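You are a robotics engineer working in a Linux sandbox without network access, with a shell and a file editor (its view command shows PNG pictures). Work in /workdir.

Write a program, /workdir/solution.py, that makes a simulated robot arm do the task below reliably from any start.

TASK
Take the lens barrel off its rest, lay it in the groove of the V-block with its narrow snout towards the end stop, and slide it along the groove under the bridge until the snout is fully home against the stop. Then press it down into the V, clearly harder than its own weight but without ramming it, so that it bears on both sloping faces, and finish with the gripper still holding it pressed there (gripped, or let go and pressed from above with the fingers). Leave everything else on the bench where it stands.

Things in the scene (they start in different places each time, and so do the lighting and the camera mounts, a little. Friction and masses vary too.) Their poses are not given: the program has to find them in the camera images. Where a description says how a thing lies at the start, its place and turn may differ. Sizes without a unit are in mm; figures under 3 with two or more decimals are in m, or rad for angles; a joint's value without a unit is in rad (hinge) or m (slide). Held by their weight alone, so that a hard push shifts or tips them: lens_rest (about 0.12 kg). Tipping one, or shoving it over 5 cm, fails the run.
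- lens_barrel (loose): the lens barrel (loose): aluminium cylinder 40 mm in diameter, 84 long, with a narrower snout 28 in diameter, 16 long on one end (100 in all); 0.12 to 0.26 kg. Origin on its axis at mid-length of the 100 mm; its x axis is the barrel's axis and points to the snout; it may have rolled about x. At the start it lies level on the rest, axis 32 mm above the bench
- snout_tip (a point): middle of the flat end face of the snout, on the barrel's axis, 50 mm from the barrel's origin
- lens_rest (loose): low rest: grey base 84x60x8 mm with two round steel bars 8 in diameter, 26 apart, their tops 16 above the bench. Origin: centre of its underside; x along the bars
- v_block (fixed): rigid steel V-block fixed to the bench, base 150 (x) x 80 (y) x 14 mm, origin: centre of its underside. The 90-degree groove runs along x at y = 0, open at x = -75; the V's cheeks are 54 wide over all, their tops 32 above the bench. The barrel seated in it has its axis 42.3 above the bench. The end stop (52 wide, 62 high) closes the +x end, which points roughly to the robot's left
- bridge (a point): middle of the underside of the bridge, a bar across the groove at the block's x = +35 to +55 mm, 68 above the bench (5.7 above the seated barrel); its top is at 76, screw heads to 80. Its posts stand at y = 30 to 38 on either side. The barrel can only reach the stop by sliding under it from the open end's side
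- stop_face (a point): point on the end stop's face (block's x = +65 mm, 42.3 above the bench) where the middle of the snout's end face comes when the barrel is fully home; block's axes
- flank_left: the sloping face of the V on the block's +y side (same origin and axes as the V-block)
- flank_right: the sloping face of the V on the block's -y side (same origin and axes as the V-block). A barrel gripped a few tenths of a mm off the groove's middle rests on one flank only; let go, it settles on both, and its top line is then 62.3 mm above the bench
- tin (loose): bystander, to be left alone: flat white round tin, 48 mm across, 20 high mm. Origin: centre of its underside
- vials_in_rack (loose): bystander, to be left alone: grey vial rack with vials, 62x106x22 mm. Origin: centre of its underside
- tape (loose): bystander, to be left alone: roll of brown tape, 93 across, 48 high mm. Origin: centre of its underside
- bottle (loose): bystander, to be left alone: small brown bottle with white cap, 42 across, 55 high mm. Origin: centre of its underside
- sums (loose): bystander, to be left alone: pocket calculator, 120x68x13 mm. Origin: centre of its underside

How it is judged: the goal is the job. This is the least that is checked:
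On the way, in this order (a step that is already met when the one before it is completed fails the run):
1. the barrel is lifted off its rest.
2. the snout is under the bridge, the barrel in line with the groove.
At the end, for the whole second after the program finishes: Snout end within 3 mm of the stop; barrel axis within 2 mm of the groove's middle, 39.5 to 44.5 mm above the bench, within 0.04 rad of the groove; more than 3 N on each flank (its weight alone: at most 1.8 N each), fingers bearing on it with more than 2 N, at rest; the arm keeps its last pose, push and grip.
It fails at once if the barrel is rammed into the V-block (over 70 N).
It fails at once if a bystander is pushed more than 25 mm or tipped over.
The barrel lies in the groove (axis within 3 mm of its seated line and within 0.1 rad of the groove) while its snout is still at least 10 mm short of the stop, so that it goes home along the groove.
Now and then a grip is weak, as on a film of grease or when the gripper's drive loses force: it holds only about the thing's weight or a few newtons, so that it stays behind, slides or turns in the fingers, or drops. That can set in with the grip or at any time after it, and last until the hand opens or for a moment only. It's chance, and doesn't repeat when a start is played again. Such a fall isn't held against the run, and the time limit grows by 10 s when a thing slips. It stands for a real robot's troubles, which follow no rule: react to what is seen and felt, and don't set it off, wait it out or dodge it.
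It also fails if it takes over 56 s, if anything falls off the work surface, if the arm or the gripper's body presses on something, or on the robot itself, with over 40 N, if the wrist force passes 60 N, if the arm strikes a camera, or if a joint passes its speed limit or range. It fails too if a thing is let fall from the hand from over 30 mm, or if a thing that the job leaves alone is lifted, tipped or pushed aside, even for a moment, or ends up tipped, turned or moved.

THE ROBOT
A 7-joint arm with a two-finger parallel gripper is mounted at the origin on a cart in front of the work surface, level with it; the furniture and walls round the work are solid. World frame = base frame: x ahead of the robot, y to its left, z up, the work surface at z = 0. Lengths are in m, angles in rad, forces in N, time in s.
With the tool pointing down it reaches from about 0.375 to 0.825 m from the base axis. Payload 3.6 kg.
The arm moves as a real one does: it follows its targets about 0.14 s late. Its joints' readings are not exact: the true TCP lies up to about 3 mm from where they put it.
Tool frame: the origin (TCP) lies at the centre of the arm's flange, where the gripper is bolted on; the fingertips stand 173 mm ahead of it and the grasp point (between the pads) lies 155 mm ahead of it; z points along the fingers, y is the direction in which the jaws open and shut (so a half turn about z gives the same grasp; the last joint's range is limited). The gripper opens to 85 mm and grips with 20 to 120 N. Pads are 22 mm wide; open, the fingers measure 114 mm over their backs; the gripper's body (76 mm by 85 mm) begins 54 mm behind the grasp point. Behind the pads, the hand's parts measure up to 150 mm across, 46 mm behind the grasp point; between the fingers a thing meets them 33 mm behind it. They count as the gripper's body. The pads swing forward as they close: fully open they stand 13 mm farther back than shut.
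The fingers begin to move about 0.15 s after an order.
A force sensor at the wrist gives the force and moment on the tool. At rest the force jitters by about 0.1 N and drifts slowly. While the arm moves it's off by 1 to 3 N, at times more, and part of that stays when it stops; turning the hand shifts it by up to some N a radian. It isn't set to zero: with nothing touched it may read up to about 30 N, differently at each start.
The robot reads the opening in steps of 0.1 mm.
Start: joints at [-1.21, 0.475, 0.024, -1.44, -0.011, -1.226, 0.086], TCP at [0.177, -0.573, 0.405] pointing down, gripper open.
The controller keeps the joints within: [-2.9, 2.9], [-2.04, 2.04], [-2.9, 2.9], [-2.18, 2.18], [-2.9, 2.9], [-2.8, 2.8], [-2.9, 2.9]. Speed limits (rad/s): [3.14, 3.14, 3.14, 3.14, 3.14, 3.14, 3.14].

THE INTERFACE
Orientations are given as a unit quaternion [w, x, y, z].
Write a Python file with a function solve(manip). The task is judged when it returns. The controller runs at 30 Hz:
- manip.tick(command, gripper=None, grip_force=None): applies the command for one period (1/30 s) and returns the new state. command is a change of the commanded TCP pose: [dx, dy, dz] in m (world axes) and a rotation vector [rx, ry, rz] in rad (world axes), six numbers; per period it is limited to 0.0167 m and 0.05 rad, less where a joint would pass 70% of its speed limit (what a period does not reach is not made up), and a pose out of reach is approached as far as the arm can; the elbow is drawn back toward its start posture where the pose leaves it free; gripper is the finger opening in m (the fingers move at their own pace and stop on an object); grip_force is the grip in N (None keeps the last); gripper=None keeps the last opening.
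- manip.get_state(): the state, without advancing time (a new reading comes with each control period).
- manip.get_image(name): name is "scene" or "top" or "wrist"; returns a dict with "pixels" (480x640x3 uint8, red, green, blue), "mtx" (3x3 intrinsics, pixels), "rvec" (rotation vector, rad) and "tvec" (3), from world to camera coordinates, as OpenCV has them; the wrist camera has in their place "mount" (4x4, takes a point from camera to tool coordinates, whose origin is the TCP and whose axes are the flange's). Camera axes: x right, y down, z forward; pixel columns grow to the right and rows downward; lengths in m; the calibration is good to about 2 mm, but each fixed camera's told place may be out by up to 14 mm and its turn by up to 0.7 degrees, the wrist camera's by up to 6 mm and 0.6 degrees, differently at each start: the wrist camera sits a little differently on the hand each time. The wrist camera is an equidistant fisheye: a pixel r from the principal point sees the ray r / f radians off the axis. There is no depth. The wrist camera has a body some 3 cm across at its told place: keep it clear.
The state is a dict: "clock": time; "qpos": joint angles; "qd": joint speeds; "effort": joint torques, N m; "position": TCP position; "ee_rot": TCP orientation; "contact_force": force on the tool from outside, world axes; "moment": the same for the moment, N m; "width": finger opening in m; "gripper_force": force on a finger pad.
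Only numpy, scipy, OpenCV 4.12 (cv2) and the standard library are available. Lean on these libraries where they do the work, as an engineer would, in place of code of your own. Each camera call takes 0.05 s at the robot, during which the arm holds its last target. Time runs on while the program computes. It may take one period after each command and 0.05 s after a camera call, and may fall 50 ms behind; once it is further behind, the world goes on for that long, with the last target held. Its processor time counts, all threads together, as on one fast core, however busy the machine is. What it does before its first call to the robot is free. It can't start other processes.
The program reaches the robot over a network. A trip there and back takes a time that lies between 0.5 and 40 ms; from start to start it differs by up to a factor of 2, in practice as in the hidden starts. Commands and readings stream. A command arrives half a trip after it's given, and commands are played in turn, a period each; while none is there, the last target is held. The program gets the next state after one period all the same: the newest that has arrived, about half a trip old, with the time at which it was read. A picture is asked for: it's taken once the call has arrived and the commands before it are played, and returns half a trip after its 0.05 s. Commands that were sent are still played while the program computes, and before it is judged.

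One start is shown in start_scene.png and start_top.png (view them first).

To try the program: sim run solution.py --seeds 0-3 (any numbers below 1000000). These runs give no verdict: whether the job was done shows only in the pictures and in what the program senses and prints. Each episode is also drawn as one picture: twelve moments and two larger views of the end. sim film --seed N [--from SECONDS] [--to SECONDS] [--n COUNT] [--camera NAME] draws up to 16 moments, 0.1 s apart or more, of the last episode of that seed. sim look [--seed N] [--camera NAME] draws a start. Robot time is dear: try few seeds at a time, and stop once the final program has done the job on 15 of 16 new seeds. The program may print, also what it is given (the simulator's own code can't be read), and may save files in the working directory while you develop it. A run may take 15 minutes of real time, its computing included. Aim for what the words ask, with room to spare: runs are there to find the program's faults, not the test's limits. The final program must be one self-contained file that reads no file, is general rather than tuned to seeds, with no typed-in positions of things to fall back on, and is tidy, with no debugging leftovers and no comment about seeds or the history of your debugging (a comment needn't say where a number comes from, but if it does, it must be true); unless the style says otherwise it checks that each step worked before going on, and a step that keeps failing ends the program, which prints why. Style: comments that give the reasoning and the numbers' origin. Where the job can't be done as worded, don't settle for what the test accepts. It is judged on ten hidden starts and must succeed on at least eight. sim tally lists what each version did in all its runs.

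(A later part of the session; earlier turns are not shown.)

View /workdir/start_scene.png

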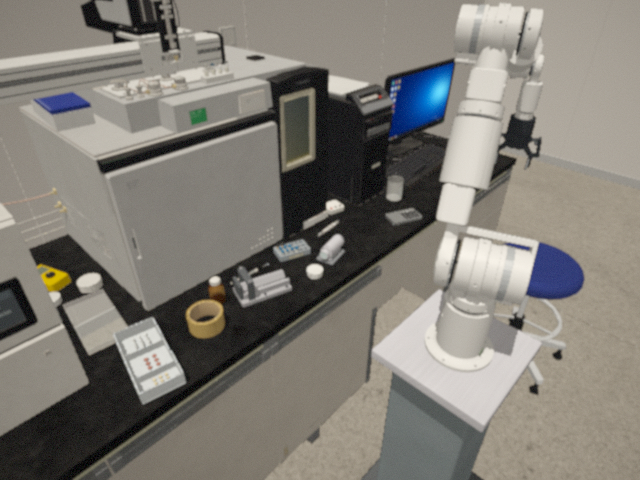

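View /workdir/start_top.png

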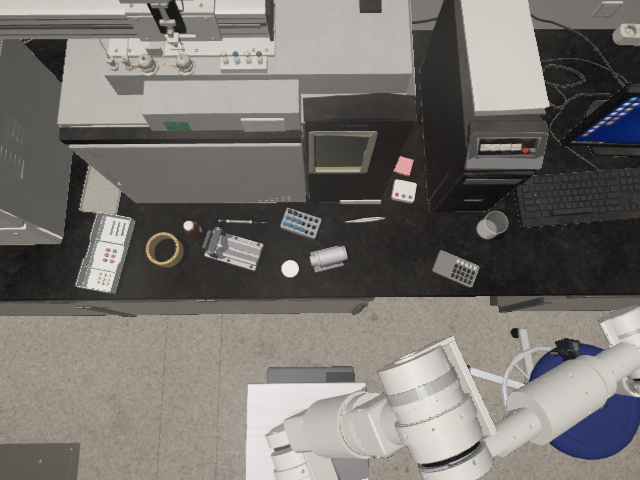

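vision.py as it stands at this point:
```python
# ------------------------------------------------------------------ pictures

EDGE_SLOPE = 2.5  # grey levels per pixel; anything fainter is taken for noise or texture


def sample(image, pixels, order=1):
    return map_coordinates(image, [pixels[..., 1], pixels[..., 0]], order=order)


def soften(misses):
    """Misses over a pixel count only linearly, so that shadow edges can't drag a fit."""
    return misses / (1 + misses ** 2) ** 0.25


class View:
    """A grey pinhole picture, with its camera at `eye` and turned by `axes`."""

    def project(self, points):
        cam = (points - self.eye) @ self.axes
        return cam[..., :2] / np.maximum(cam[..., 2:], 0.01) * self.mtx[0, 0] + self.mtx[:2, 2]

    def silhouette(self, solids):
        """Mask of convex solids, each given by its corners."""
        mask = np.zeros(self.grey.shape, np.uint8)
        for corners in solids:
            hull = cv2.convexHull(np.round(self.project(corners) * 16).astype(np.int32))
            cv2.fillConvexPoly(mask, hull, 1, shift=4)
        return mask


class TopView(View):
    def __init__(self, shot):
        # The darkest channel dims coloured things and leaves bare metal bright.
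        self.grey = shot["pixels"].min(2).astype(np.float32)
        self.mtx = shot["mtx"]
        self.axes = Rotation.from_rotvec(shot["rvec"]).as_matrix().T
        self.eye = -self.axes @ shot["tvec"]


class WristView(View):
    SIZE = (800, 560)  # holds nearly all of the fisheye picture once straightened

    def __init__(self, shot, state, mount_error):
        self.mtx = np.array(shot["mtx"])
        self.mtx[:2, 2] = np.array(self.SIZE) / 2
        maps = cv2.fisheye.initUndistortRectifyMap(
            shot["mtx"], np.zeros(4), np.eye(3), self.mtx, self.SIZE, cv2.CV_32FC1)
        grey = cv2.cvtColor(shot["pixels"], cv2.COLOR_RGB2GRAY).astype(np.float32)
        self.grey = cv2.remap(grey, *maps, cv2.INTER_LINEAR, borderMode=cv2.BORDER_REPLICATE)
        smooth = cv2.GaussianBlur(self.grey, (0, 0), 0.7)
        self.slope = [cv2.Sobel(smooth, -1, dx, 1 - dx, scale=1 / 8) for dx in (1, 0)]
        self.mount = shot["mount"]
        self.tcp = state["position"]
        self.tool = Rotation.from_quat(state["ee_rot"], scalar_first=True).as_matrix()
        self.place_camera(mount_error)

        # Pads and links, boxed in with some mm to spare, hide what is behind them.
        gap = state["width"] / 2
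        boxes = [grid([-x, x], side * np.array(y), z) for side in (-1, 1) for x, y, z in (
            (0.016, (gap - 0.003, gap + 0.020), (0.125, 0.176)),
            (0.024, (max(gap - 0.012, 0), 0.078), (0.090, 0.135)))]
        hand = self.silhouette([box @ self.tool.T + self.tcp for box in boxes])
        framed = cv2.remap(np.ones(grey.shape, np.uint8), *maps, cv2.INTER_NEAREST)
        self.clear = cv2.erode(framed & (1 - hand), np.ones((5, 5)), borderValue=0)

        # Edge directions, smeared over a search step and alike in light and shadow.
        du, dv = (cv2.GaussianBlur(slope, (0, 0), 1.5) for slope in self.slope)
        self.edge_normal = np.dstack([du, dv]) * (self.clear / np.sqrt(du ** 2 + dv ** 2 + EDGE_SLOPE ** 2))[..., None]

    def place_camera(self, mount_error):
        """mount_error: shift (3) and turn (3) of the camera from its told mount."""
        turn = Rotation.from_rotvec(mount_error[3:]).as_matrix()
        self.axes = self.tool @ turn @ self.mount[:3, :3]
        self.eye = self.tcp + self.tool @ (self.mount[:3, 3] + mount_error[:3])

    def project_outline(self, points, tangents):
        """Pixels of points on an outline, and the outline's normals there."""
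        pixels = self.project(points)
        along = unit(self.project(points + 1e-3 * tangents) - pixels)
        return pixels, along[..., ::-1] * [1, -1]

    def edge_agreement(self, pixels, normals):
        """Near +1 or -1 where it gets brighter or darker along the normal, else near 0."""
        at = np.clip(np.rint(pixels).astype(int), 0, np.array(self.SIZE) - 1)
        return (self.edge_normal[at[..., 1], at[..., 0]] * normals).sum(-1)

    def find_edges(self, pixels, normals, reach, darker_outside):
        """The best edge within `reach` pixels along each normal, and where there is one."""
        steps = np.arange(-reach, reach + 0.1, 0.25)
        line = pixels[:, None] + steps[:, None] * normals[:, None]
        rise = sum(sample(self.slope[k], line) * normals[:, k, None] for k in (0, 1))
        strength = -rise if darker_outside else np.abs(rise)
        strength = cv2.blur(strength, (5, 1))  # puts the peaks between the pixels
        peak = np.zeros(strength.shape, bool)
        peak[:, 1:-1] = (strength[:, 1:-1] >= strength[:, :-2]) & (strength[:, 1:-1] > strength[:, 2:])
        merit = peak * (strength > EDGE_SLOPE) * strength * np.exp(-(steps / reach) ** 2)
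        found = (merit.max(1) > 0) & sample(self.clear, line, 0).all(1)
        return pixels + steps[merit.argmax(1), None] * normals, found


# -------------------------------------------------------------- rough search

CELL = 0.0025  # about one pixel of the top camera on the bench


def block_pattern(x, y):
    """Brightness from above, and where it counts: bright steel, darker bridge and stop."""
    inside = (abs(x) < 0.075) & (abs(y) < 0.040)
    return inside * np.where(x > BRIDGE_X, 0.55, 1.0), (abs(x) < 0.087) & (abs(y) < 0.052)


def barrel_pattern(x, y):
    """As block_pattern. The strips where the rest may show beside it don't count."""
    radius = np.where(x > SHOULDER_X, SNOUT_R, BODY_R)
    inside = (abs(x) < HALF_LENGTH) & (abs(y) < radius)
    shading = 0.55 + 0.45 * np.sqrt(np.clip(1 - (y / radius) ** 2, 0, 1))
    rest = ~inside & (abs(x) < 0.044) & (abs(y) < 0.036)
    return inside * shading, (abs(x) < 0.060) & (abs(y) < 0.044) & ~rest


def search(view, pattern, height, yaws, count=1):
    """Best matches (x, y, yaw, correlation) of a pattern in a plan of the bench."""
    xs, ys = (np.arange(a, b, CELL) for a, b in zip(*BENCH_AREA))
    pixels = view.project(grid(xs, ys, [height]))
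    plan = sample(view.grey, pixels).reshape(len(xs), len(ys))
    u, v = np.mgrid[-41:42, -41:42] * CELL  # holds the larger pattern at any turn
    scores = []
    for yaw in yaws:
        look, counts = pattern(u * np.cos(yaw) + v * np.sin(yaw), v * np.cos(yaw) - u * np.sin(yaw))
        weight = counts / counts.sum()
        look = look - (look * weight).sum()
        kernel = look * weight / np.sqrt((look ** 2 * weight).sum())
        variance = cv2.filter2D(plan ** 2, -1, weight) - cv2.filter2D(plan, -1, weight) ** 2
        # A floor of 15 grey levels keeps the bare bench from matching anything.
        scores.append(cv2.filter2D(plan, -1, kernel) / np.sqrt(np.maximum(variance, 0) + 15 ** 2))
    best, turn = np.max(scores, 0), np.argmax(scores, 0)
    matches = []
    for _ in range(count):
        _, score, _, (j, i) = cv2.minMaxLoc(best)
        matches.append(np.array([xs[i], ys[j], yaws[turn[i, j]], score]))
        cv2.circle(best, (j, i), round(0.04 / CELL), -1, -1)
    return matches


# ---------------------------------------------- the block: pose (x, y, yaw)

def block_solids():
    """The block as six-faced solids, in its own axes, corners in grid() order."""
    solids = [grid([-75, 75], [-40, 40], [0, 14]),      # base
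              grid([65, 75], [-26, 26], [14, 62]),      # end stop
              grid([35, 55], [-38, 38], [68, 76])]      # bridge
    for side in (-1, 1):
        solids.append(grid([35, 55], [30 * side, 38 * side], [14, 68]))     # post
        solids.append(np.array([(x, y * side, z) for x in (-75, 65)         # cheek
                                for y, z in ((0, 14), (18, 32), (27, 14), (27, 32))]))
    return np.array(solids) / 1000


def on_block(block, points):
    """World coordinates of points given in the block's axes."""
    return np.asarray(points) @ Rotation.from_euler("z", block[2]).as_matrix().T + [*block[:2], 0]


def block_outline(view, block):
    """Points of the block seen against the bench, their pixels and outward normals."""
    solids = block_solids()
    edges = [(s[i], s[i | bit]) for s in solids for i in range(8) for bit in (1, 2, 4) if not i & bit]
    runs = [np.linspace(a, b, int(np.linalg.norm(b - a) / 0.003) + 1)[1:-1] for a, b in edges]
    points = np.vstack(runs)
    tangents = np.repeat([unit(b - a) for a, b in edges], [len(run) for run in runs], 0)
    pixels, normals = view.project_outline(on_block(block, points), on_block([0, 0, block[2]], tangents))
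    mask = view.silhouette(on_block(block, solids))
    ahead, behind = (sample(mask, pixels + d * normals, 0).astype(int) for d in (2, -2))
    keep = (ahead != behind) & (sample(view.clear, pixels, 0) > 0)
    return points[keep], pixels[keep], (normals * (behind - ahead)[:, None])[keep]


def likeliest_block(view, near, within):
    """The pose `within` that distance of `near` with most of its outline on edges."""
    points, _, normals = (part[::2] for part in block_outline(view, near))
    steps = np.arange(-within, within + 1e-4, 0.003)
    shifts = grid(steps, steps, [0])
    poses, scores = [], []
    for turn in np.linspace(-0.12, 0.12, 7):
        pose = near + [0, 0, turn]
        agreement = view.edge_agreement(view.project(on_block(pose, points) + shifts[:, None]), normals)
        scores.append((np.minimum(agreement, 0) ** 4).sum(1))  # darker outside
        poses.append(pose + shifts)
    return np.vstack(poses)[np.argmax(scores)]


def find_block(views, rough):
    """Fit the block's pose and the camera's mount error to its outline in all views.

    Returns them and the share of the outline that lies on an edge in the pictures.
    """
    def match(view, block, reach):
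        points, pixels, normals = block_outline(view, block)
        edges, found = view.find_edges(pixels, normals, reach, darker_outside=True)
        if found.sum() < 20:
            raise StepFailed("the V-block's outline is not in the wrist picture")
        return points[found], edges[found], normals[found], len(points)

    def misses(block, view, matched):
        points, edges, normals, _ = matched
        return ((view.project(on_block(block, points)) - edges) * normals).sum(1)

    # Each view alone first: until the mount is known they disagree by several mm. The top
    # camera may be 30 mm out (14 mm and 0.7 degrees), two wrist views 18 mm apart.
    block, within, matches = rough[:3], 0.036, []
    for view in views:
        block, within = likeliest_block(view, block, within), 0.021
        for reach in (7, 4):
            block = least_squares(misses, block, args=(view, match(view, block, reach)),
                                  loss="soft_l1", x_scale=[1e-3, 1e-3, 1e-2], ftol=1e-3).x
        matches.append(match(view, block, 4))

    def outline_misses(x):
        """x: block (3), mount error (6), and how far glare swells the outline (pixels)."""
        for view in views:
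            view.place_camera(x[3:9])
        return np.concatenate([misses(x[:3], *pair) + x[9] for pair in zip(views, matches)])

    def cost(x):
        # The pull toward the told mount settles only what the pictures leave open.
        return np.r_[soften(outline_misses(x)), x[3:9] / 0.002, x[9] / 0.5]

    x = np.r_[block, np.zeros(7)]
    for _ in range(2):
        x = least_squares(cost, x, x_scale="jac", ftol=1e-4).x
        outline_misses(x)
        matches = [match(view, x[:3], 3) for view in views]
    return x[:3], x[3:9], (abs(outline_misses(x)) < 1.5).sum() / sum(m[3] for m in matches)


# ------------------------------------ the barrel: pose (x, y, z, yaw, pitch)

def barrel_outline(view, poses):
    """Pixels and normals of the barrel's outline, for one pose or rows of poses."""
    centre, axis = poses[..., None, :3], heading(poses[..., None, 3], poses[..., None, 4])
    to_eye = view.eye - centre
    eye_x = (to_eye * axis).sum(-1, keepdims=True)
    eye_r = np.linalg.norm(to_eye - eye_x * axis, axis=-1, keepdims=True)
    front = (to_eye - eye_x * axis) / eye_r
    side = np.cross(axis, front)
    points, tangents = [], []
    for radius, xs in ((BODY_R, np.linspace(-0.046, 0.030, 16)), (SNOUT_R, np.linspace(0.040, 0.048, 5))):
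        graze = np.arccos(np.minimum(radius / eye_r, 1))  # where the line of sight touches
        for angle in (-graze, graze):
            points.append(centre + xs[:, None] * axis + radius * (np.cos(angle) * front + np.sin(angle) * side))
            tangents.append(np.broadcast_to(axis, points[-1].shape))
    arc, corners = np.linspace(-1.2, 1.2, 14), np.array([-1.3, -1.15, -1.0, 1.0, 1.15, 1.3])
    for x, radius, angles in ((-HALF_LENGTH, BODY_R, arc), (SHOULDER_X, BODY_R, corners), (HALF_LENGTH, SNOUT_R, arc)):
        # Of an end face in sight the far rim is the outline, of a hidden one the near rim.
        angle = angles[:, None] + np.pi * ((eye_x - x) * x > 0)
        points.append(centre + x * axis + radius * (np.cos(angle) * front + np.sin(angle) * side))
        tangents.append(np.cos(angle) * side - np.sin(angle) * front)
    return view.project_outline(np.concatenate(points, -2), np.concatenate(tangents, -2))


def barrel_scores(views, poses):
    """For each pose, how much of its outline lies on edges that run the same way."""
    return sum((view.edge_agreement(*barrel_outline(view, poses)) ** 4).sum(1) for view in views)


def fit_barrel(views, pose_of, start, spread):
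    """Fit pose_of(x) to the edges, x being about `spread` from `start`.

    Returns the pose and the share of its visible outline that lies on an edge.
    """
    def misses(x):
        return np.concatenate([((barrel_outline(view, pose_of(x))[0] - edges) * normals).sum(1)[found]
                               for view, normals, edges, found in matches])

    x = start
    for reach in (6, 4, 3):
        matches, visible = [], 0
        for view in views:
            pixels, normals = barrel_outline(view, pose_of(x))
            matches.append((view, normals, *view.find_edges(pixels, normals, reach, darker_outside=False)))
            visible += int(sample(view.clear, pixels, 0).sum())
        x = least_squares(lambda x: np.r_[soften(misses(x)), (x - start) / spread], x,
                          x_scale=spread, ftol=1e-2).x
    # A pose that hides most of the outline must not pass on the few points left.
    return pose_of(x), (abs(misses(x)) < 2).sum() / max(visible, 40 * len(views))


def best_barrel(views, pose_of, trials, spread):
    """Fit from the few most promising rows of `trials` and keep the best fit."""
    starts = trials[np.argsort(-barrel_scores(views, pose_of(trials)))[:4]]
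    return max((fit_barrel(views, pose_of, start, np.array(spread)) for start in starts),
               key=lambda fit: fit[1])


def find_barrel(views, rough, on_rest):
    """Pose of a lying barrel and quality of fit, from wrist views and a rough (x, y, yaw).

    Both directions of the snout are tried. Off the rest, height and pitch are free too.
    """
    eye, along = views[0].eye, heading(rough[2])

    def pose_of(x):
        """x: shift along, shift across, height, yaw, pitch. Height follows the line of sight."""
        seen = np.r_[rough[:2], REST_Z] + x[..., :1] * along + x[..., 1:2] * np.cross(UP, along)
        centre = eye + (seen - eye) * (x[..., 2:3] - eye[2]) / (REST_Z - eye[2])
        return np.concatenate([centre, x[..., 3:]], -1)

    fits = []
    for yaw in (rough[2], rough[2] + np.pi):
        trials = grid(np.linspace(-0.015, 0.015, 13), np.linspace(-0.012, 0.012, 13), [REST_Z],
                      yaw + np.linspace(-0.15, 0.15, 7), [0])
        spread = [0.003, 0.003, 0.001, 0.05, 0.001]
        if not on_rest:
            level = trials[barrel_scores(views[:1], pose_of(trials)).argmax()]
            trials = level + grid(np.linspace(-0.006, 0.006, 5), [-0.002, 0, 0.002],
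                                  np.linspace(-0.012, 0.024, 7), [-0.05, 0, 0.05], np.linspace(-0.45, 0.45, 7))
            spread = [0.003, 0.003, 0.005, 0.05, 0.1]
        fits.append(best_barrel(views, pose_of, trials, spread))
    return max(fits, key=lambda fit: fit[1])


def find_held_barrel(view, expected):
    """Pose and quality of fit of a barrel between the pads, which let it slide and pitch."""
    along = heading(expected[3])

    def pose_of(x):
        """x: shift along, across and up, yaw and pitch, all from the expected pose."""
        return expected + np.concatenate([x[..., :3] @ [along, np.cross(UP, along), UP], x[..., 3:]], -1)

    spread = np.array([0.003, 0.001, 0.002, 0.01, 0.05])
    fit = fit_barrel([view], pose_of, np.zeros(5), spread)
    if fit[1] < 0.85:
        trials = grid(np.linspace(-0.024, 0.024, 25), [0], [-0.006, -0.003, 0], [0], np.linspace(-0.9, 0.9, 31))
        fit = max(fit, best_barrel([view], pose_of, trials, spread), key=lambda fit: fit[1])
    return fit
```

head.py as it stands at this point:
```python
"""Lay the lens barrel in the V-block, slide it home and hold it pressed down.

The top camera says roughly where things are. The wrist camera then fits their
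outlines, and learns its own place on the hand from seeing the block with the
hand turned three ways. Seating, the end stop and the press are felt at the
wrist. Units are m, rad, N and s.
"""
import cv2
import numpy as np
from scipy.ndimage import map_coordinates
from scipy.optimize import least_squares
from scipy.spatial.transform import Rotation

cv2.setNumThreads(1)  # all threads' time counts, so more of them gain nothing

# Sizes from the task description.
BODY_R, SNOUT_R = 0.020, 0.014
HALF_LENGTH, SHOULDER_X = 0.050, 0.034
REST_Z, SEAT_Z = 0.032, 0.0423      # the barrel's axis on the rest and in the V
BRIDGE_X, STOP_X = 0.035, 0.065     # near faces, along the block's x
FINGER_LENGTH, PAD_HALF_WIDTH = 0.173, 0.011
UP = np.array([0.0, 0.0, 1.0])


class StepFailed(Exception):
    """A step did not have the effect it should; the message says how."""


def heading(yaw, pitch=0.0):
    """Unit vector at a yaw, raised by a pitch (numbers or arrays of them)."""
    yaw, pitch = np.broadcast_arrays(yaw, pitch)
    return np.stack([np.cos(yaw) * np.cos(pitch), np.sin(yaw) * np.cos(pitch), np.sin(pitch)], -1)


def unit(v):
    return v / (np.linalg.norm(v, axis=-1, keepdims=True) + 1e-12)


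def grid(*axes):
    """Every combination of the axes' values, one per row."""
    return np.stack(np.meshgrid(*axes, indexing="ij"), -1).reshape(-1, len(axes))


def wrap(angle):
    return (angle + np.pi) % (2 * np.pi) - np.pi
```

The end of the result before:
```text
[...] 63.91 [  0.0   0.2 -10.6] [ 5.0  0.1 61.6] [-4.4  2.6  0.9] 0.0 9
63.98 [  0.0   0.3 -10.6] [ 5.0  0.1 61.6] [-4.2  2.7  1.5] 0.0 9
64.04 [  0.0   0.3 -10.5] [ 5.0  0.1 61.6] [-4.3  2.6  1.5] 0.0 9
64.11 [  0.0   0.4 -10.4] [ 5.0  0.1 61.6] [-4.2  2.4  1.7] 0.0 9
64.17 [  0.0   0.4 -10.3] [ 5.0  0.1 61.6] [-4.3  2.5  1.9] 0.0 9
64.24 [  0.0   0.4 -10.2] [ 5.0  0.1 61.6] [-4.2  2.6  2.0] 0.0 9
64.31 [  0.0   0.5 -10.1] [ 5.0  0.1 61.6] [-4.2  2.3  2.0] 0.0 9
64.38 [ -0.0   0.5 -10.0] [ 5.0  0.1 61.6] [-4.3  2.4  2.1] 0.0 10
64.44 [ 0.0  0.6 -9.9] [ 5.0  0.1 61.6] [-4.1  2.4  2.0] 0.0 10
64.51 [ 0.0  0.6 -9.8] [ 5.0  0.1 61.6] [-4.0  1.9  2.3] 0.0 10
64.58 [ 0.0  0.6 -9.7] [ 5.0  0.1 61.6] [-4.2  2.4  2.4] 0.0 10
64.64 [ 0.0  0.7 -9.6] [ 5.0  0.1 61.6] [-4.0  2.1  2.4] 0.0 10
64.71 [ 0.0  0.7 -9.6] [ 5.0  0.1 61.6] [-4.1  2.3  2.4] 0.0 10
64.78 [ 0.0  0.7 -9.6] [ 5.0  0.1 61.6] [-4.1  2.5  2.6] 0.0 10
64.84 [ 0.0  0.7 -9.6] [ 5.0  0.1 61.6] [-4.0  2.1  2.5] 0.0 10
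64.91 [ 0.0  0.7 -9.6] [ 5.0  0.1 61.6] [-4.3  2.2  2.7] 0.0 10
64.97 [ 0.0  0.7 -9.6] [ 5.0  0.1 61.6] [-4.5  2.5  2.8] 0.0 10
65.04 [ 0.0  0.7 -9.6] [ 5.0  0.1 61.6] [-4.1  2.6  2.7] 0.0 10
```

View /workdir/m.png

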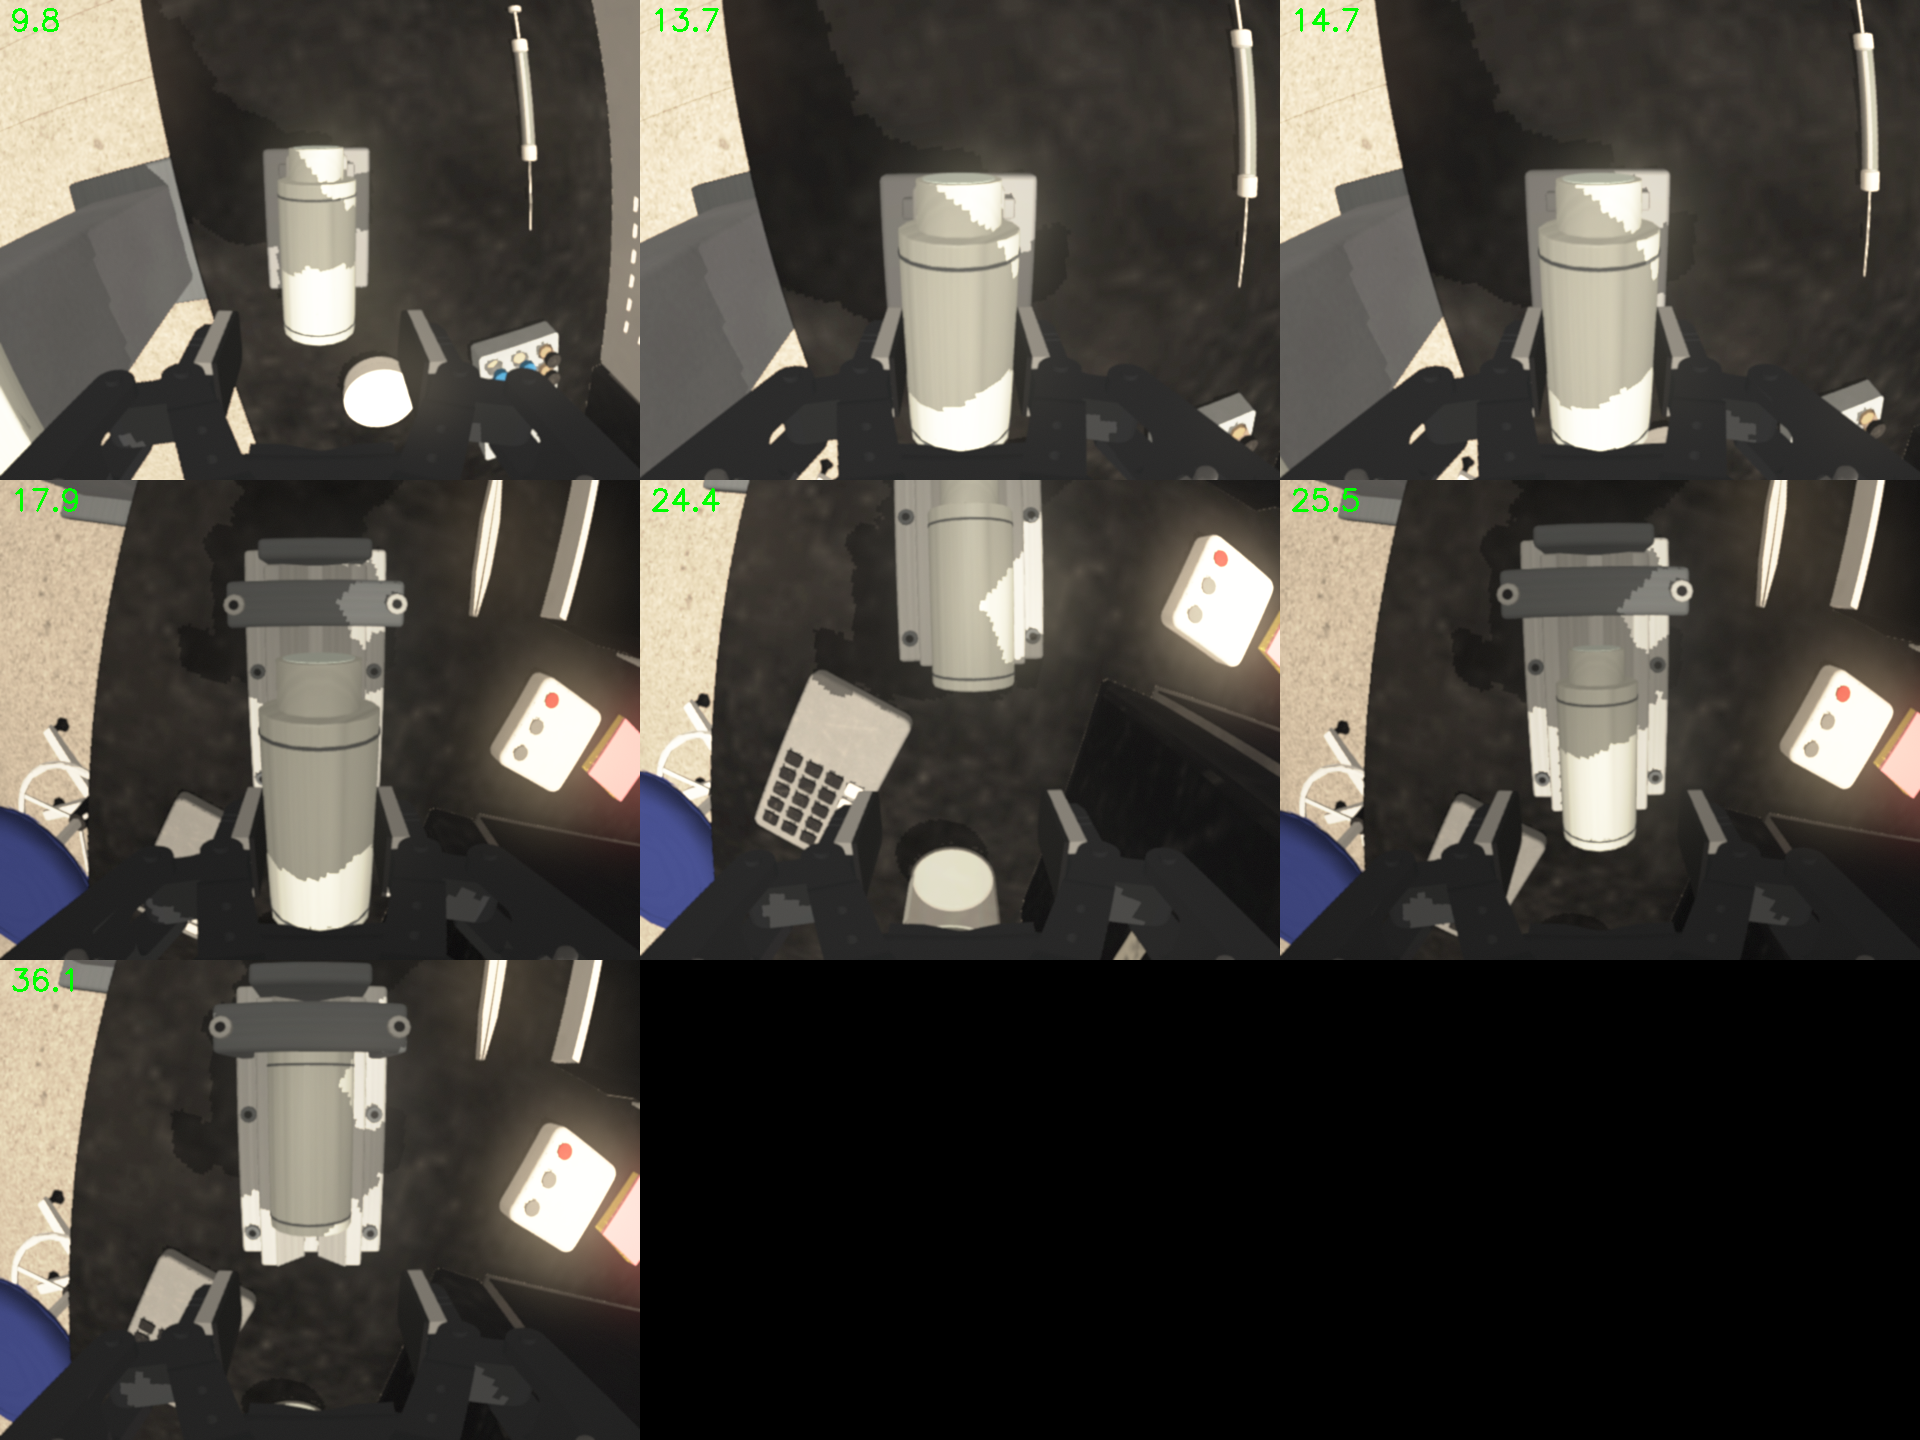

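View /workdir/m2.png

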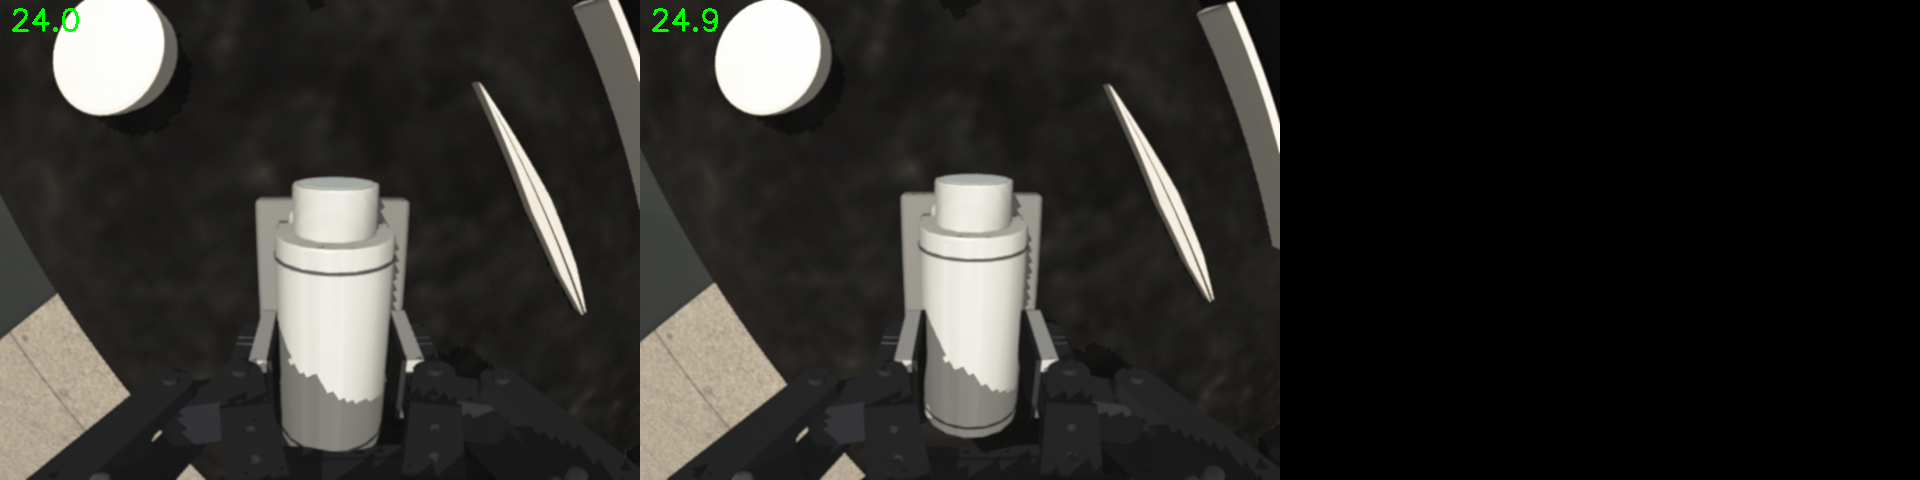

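```bash
cd /workdir; cat > t2.py <<'E'
exec(open('solution.py').read())
import pickle,glob
np.set_printoptions(precision=4,suppress=True,linewidth=200)
for f in sorted(glob.glob('d/w_*')):
    t,B,L,V,log=pickle.load(open(f,'rb'))
    vs=[WristView(v[1],v[2],np.zeros(6)) for v in V if v[0]=='block']
    b,me,q=find_block(vs[:3],B);L[:2]+=b[:2]-B[:2]
    for w in [WristView(v[1],v[2],me) for v in V if v[0]=='barrel']:
        p,q=find_barrel([w],L,True)
        xs=np.arange(-.048,.032,.0001);g=sample(cv2.morphologyEx(w.grey,cv2.MORPH_BLACKHAT,np.ones((7,7))),w.project(p[:3]+xs[:,None]*heading(p[3])+.02*UP))
        print(xs[:300][g[:300].argmax()],xs[300:][g[300:].argmax()],g[:300].max(),g[300:].max())
log=pickle.load(open('d/r_48212.pkl','rb'))[0]
for l in log[-12::2]: print(l[2]['position'],l[2]['qpos'])
E
python3 t2.py
```

View /workdir/pics/film_13_1.png

```text
-0.044999999999999915 0.026500000000002133 47.38036 62.427387
-0.04419999999999989 0.026600000000002136 55.652184 74.47238
-0.04519999999999992 0.026600000000002136 46.52146 77.6256
-0.04479999999999991 0.026500000000002133 47.363537 99.747444
-0.0443999999999999 0.026500000000002133 38.013344 51.931225
-0.0444999999999999 0.02680000000000214 39.45978 67.23611
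[ 0.5175 -0.2661  0.2736] [-0.4362  0.5664  0.0582 -1.662  -0.0392 -0.9191 -2.1671]
[ 0.5221 -0.2948  0.2735] [-0.487   0.5928  0.0738 -1.6121 -0.051  -0.9428 -2.2468]
[ 0.5266 -0.323   0.2735] [-0.5346  0.6206  0.0899 -1.5593 -0.0636 -0.9682 -2.3227]
[ 0.5308 -0.3507  0.2734] [-0.579   0.6495  0.1063 -1.5041 -0.0768 -0.9948 -2.3944]
[ 0.5347 -0.3778  0.2733] [-0.6204  0.6793  0.1229 -1.4468 -0.0905 -1.0223 -2.4621]
[ 0.5378 -0.4043  0.2733] [-0.659   0.7096  0.1394 -1.3881 -0.1045 -1.0524 -2.5256]
```

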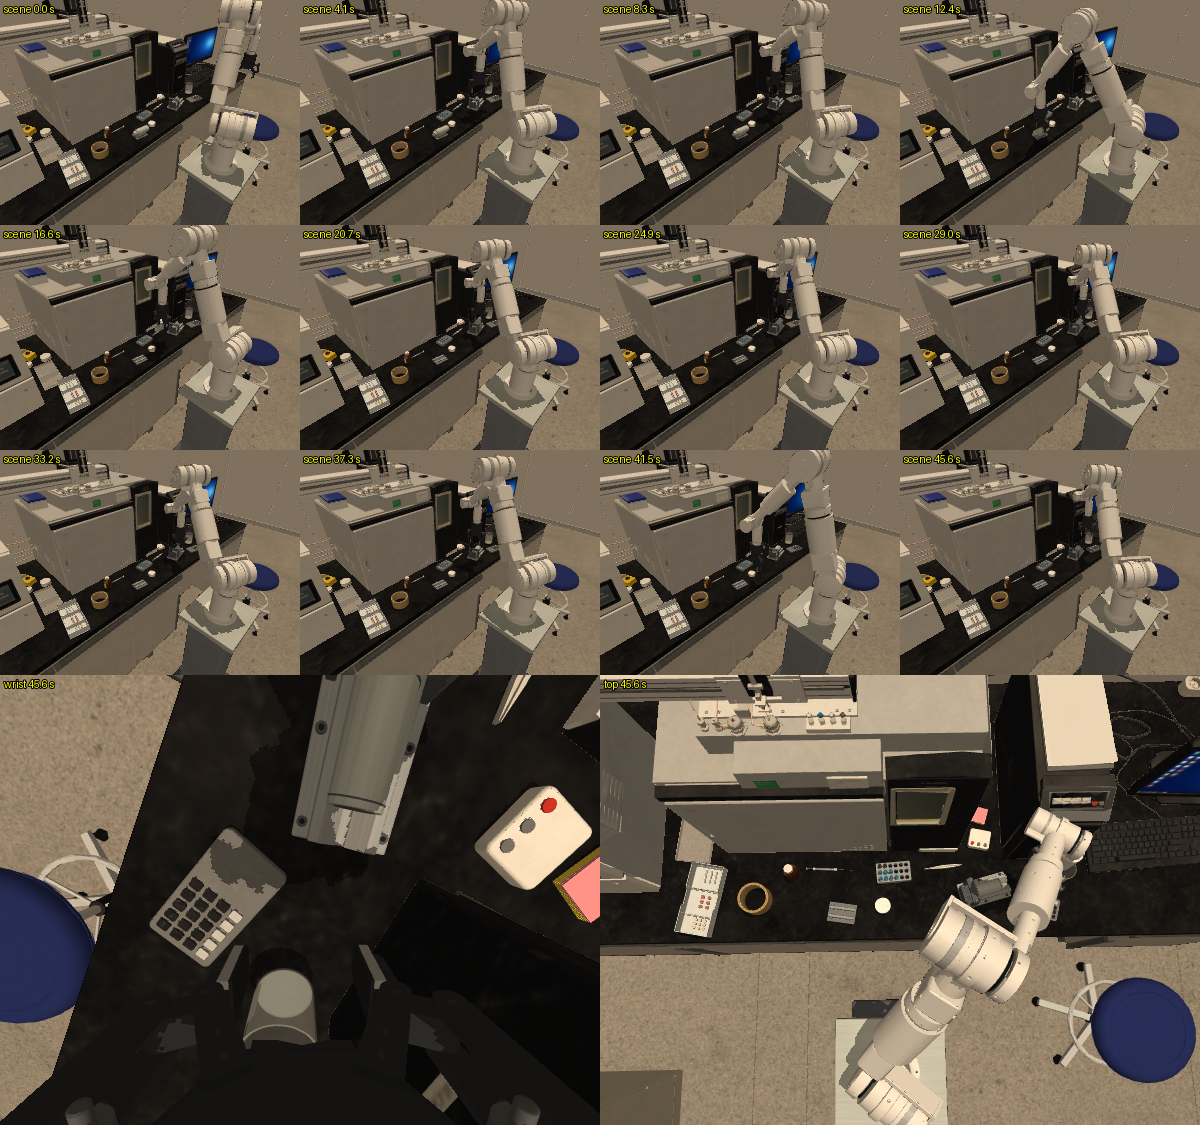

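```bash
cd /workdir; python3 - <<'E'
s=open('vision.py').read()
def rep(a,b):
    global s
    assert a in s,a
    s=s.replace(a,b)
def span(a,b,new):
    global s
    i=s.index(a);j=s.index(b,i) if b else len(s);s=s[:i]+new+s[j:]
span("        # Pads and links,","        framed =",'''        # Pads, links and palm, as boxes matched to the wrist pictures, hide what is behind them.
        gap = state["width"] / 2
        boxes = [grid([-x, x], side * np.array(y), z) for side in (-1, 1) for x, y, z in (
            (0.014, (gap + 0.004, gap + 0.020), (0.125, 0.176)),
            (0.024, (gap - 0.001, 0.078), (0.090, 0.130)),
            (0.040, (0, 0.043), (0.060, 0.072)))]
''')
span("        framed =","    def place_camera",'''        framed = cv2.remap(np.ones(grey.shape, np.uint8), *maps, cv2.INTER_NEAREST)
        self.clear = cv2.erode(framed, np.ones((5, 5)), borderValue=0)
        self.hide([box @ self.tool.T + self.tcp for box in boxes])

        # Edge directions and thin dark lines, both scaled to look alike in light and shadow.
        du, dv = (cv2.GaussianBlur(slope, (0, 0), 1.5) for slope in self.slope)
        self.edge_normal = np.dstack([du, dv]) / np.sqrt(du ** 2 + dv ** 2 + EDGE_SLOPE ** 2)[..., None]
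        filled = cv2.morphologyEx(smooth, cv2.MORPH_CLOSE, np.ones((7, 7)))
        self.line = (filled - smooth) / (filled + 60)  # the 60 mutes the dark bench's texture
        self.near_line = cv2.dilate(np.minimum(self.line / (2 * LINE_DEPTH), 1), np.ones((3, 3)))

    def hide(self, solids):
        self.clear &= 1 - self.silhouette(solids)

''')
span("    def edge_agreement","# -------------------------------------------------------------- rough",'''    def agreement(self, pixels, normals, is_line=False):
        """Near +1 or -1 at an edge that is brighter or darker along the normal, else near 0.

        For the points marked is_line: near 1 at a dark line.
        """
        u, v = np.moveaxis(np.clip(np.rint(pixels).astype(int), 0, np.array(self.SIZE) - 1), -1, 0)
        edge = (self.edge_normal[v, u] * normals).sum(-1)
        return np.where(is_line, self.near_line[v, u], edge) * self.clear[v, u]

    def find_edges(self, pixels, normals, reach, darker_outside=False, is_line=None):
        """The best edge (or line) within `reach` pixels along each normal, and where there is one."""
        steps = np.arange(-reach, reach + 0.1, 0.25)
        scan = pixels[:, None] + steps[:, None] * normals[:, None]
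        rise = sum(sample(self.slope[k], scan) * normals[:, k, None] for k in (0, 1)) / EDGE_SLOPE
        strength = -rise if darker_outside else np.abs(rise)
        if is_line is not None:
            strength[is_line] = sample(self.line, scan[is_line]) / LINE_DEPTH
        strength = uniform_filter1d(strength, 5)  # lets a peak fall between two pixels
        peak = np.zeros(strength.shape, bool)
        peak[:, 1:-1] = (strength[:, 1:-1] >= strength[:, :-2]) & (strength[:, 1:-1] > strength[:, 2:])
        merit = peak * (strength > 1) * strength * np.exp(-(steps / reach) ** 2)
        found = (merit.max(1) > 0) & (sample(self.clear, pixels, 0) > 0)
        return pixels + steps[merit.argmax(1), None] * normals, found


''')
rep("noise or texture\n","noise or texture\nLINE_DEPTH = 0.06  # the same for a thin line: the share of the brightness that it takes away\n")
rep("view.edge_agreement(view.project","view.agreement(view.project")
rep("view.edge_agreement(*barrel_outline(view, poses))","view.agreement(*barrel_outline(view, poses))")
rep('''    return view.project_outline(np.concatenate(points, -2), np.concatenate(tangents, -2))
''','''    for x in RINGS_X:
        points.append(centre + x * axis + BODY_R * (np.cos(arc)[:, None] * front + np.sin(arc)[:, None] * side))
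        tangents.append(np.cos(arc)[:, None] * side - np.sin(arc)[:, None] * front)
    points, tangents = np.concatenate(points, -2), np.concatenate(tangents, -2)
    on_ring = np.arange(points.shape[-2])[::-1] < len(RINGS_X) * len(arc)
    return (*view.project_outline(points, tangents), on_ring)
''')
rep('"""Pixels and normals of the barrel\'s outline, for one pose or rows of poses."""','"""Pixels and normals of the outline and rings, and which are rings; for one pose or many."""')
rep("def barrel_outline","RINGS_X = -0.0446, 0.0266  # two dark rings round the body, measured in wrist pictures\n\n\ndef barrel_outline")
rep("pixels, normals = barrel_outline(view, pose_of(x))","pixels, normals, on_ring = barrel_outline(view, pose_of(x))")
rep("reach, darker_outside=False)))","reach, is_line=on_ring)))")
rep("max(visible, 40 * len(views))","max(visible, 55 * len(views))")
s+='''def find_barrel_in_groove(view, block):
    """Pose and quality of fit of a barrel seated somewhere along the V, snout to the stop."""
    view.hide(on_block(block, [grid([0.033, 0.057], [-0.04, 0.04], [0.066, 0.080])]))  # the bridge

    def pose_of(x):
        """x: the pose in the block's axes."""
        return np.concatenate([on_block(block, x[..., :3]), x[..., 3:] + [block[2], 0]], -1)

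    trials = grid(np.arange(-0.07, 0.02, 0.001), [-0.0015, 0, 0.0015], [SEAT_Z], [0], [0])
    return best_barrel([view], pose_of, trials, [0.003, 0.001, 0.001, 0.005, 0.005])


'''
open('vision.py','w').write(s)
h=open('head.py').read().replace("import map_coordinates","import map_coordinates, uniform_filter1d");open('head.py','w').write(h)
E
cat > t3.py <<'E'
exec(open('head.py').read()+open('vision.py').read())
import pickle,time,glob
np.set_printoptions(precision=4,suppress=True,linewidth=200)
def draw(v,px):
    im=cv2.resize(cv2.cvtColor((v.grey*(.6+.4*v.clear)).astype('u1'),cv2.COLOR_GRAY2BGR),None,fx=2,fy=2)
    for p in px: cv2.circle(im,tuple(np.round(p*2+.5).astype(int).tolist()),1,(0,0,255),-1)
    c=(px.max(0)+px.min(0));return cv2.getRectSubPix(im,(400,660),(int(c[0])+.5,int(c[1])+.5))
o=[]
for f in ('d/r_48212.pkl','d/r_51238.pkl'):
    log,ims,b,me,mark=pickle.load(open(f,'rb'))
    for n,i,s in ims:
        if n!='wrist':continue
        v=WristView(i,s,me);tip=v.tcp+v.tool[:,2]*.173;t0=time.process_time();yaw=np.arctan2(v.tool[1,0],v.tool[0,0])
        if s['width']<.045:
            e=np.r_[v.tcp+v.tool@[.006,0,.165],yaw,0]
            p,q=find_held_barrel(v,e);print('held %.1f'%s['clock'],p-e,'%.2f'%q,time.process_time()-t0)
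        elif np.linalg.norm(tip[:2]-b[:2])<.06:
            p,q=find_barrel_in_groove(v,b);print('groove %.1f'%s['clock'],(p[:2]-b[:2])@heading(b[2])[:2],p,'%.2f'%q)
            if s['clock']<10: continue
        elif np.linalg.norm(tip[:2]-b[:2])>.2:
            p,q=find_barrel([v],np.r_[tip[:2]+.01*heading(yaw)[:2],yaw],True);print('rest %.1f'%s['clock'],p,'%.2f'%q);continue
        else: continue
        o.append(draw(v,barrel_outline(v,p)[0]))
o=o[:7]+o[8:9]+o[-2:]
cv2.imwrite('m.png',np.vstack([np.hstack(o[:5]),np.hstack(o[5:10])]))
E
python3 t3.py
```

View /workdir/m.png

```text
groove 7.5 0.014100180277777229 [ 0.5206 -0.2791  0.0422  1.8446 -0.0004] 0.41
rest 9.8 [ 0.4606  0.1322  0.0321  1.4121 -0.0001] 0.93
held 13.7 [ 0.0004 -0.     -0.0012  0.0069  0.0085] 0.97 0.015108134999999967
held 14.7 [ 0.0005 -0.0003 -0.0016  0.0036  0.0011] 0.97 0.016538305999999947
held 17.9 [ 0.0006 -0.     -0.0019  0.0029  0.0027] 0.77 0.136990873
groove 25.5 -0.03304629392224978 [ 0.5312 -0.3251  0.042   1.8467 -0.003 ] 0.81
groove 36.1 0.0025037403615849846 [ 0.5214 -0.2909  0.0421  1.8442  0.0015] 0.81
groove 37.2 0.0021902859610476648 [ 0.5224 -0.291   0.042   1.8449  0.0014] 0.93
rest 42.0 [0.4267 0.0916 0.0329 4.1644 0.    ] 0.19
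rest 43.1 [ 0.4665  0.1635  0.0323  4.2957 -0.    ] 0.26
groove 4.5 -0.01874718563556362 [0.4658 0.1917 0.0445 1.333  0.0006] 0.31
groove 6.7 0.017730938536706216 [0.475  0.227  0.044  1.3251 0.    ] 0.45
groove 8.9 0.01653373886408769 [0.4742 0.226  0.0426 1.3237 0.0003] 0.39
rest 11.0 [ 0.5055 -0.1639  0.0323  1.081   0.0002] 0.87
held 15.0 [-0.0007 -0.0009 -0.0016  0.0009  0.0195] 0.95 0.019153296999999903
held 15.8 [-0.0007 -0.0008 -0.0009 -0.0015  0.0125] 0.95 0.017808656999999783
rest 18.9 [ 0.4814 -0.2306  0.0316  1.2378  0.0001] 0.25
rest 20.0 [ 0.5037 -0.1626  0.0323  1.086   0.0002] 0.85
held 24.0 [-0.0002  0.0002 -0.0011 -0.0009  0.0185] 0.91 0.014944196000000076
held 24.9 [-0.0004 -0.0002 -0.0139 -0.0044  0.0063] 0.67 0.1274011589999997
rest 27.4 [ 0.4719 -0.2277  0.0319  1.1349  0.0001] 0.23
rest 28.4 [ 0.5017 -0.1626  0.0322  1.0807  0.0001] 0.87
held 32.6 [-0.0002  0.0002 -0.0013  0.0003  0.0166] 0.92 0.017216447000000024
held 33.4 [-0.0002  0.0001 -0.0015 -0.0019  0.0181] 0.86 0.015708156000000084
rest 36.5 [ 0.4657 -0.2244  0.0325  1.0654 -0.    ] 0.24
rest 37.5 [ 0.4999 -0.1614  0.0324  1.0776  0.0002] 0.88
held 41.5 [-0.0001  0.0002 -0.0006  0.0025  0.0132] 0.91 0.015586556000000584
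held 42.5 [ 0.      0.0003 -0.0002 -0.0028  0.0088] 0.86 0.013025404999999601
held 45.3 [-0.0003  0.0003  0.0004 -0.0026 -0.0013] 0.97 0.01422872499999972
groove 52.5 -0.0233861139698394 [0.4665 0.1868 0.0426 1.3266 0.0006] 0.92
```

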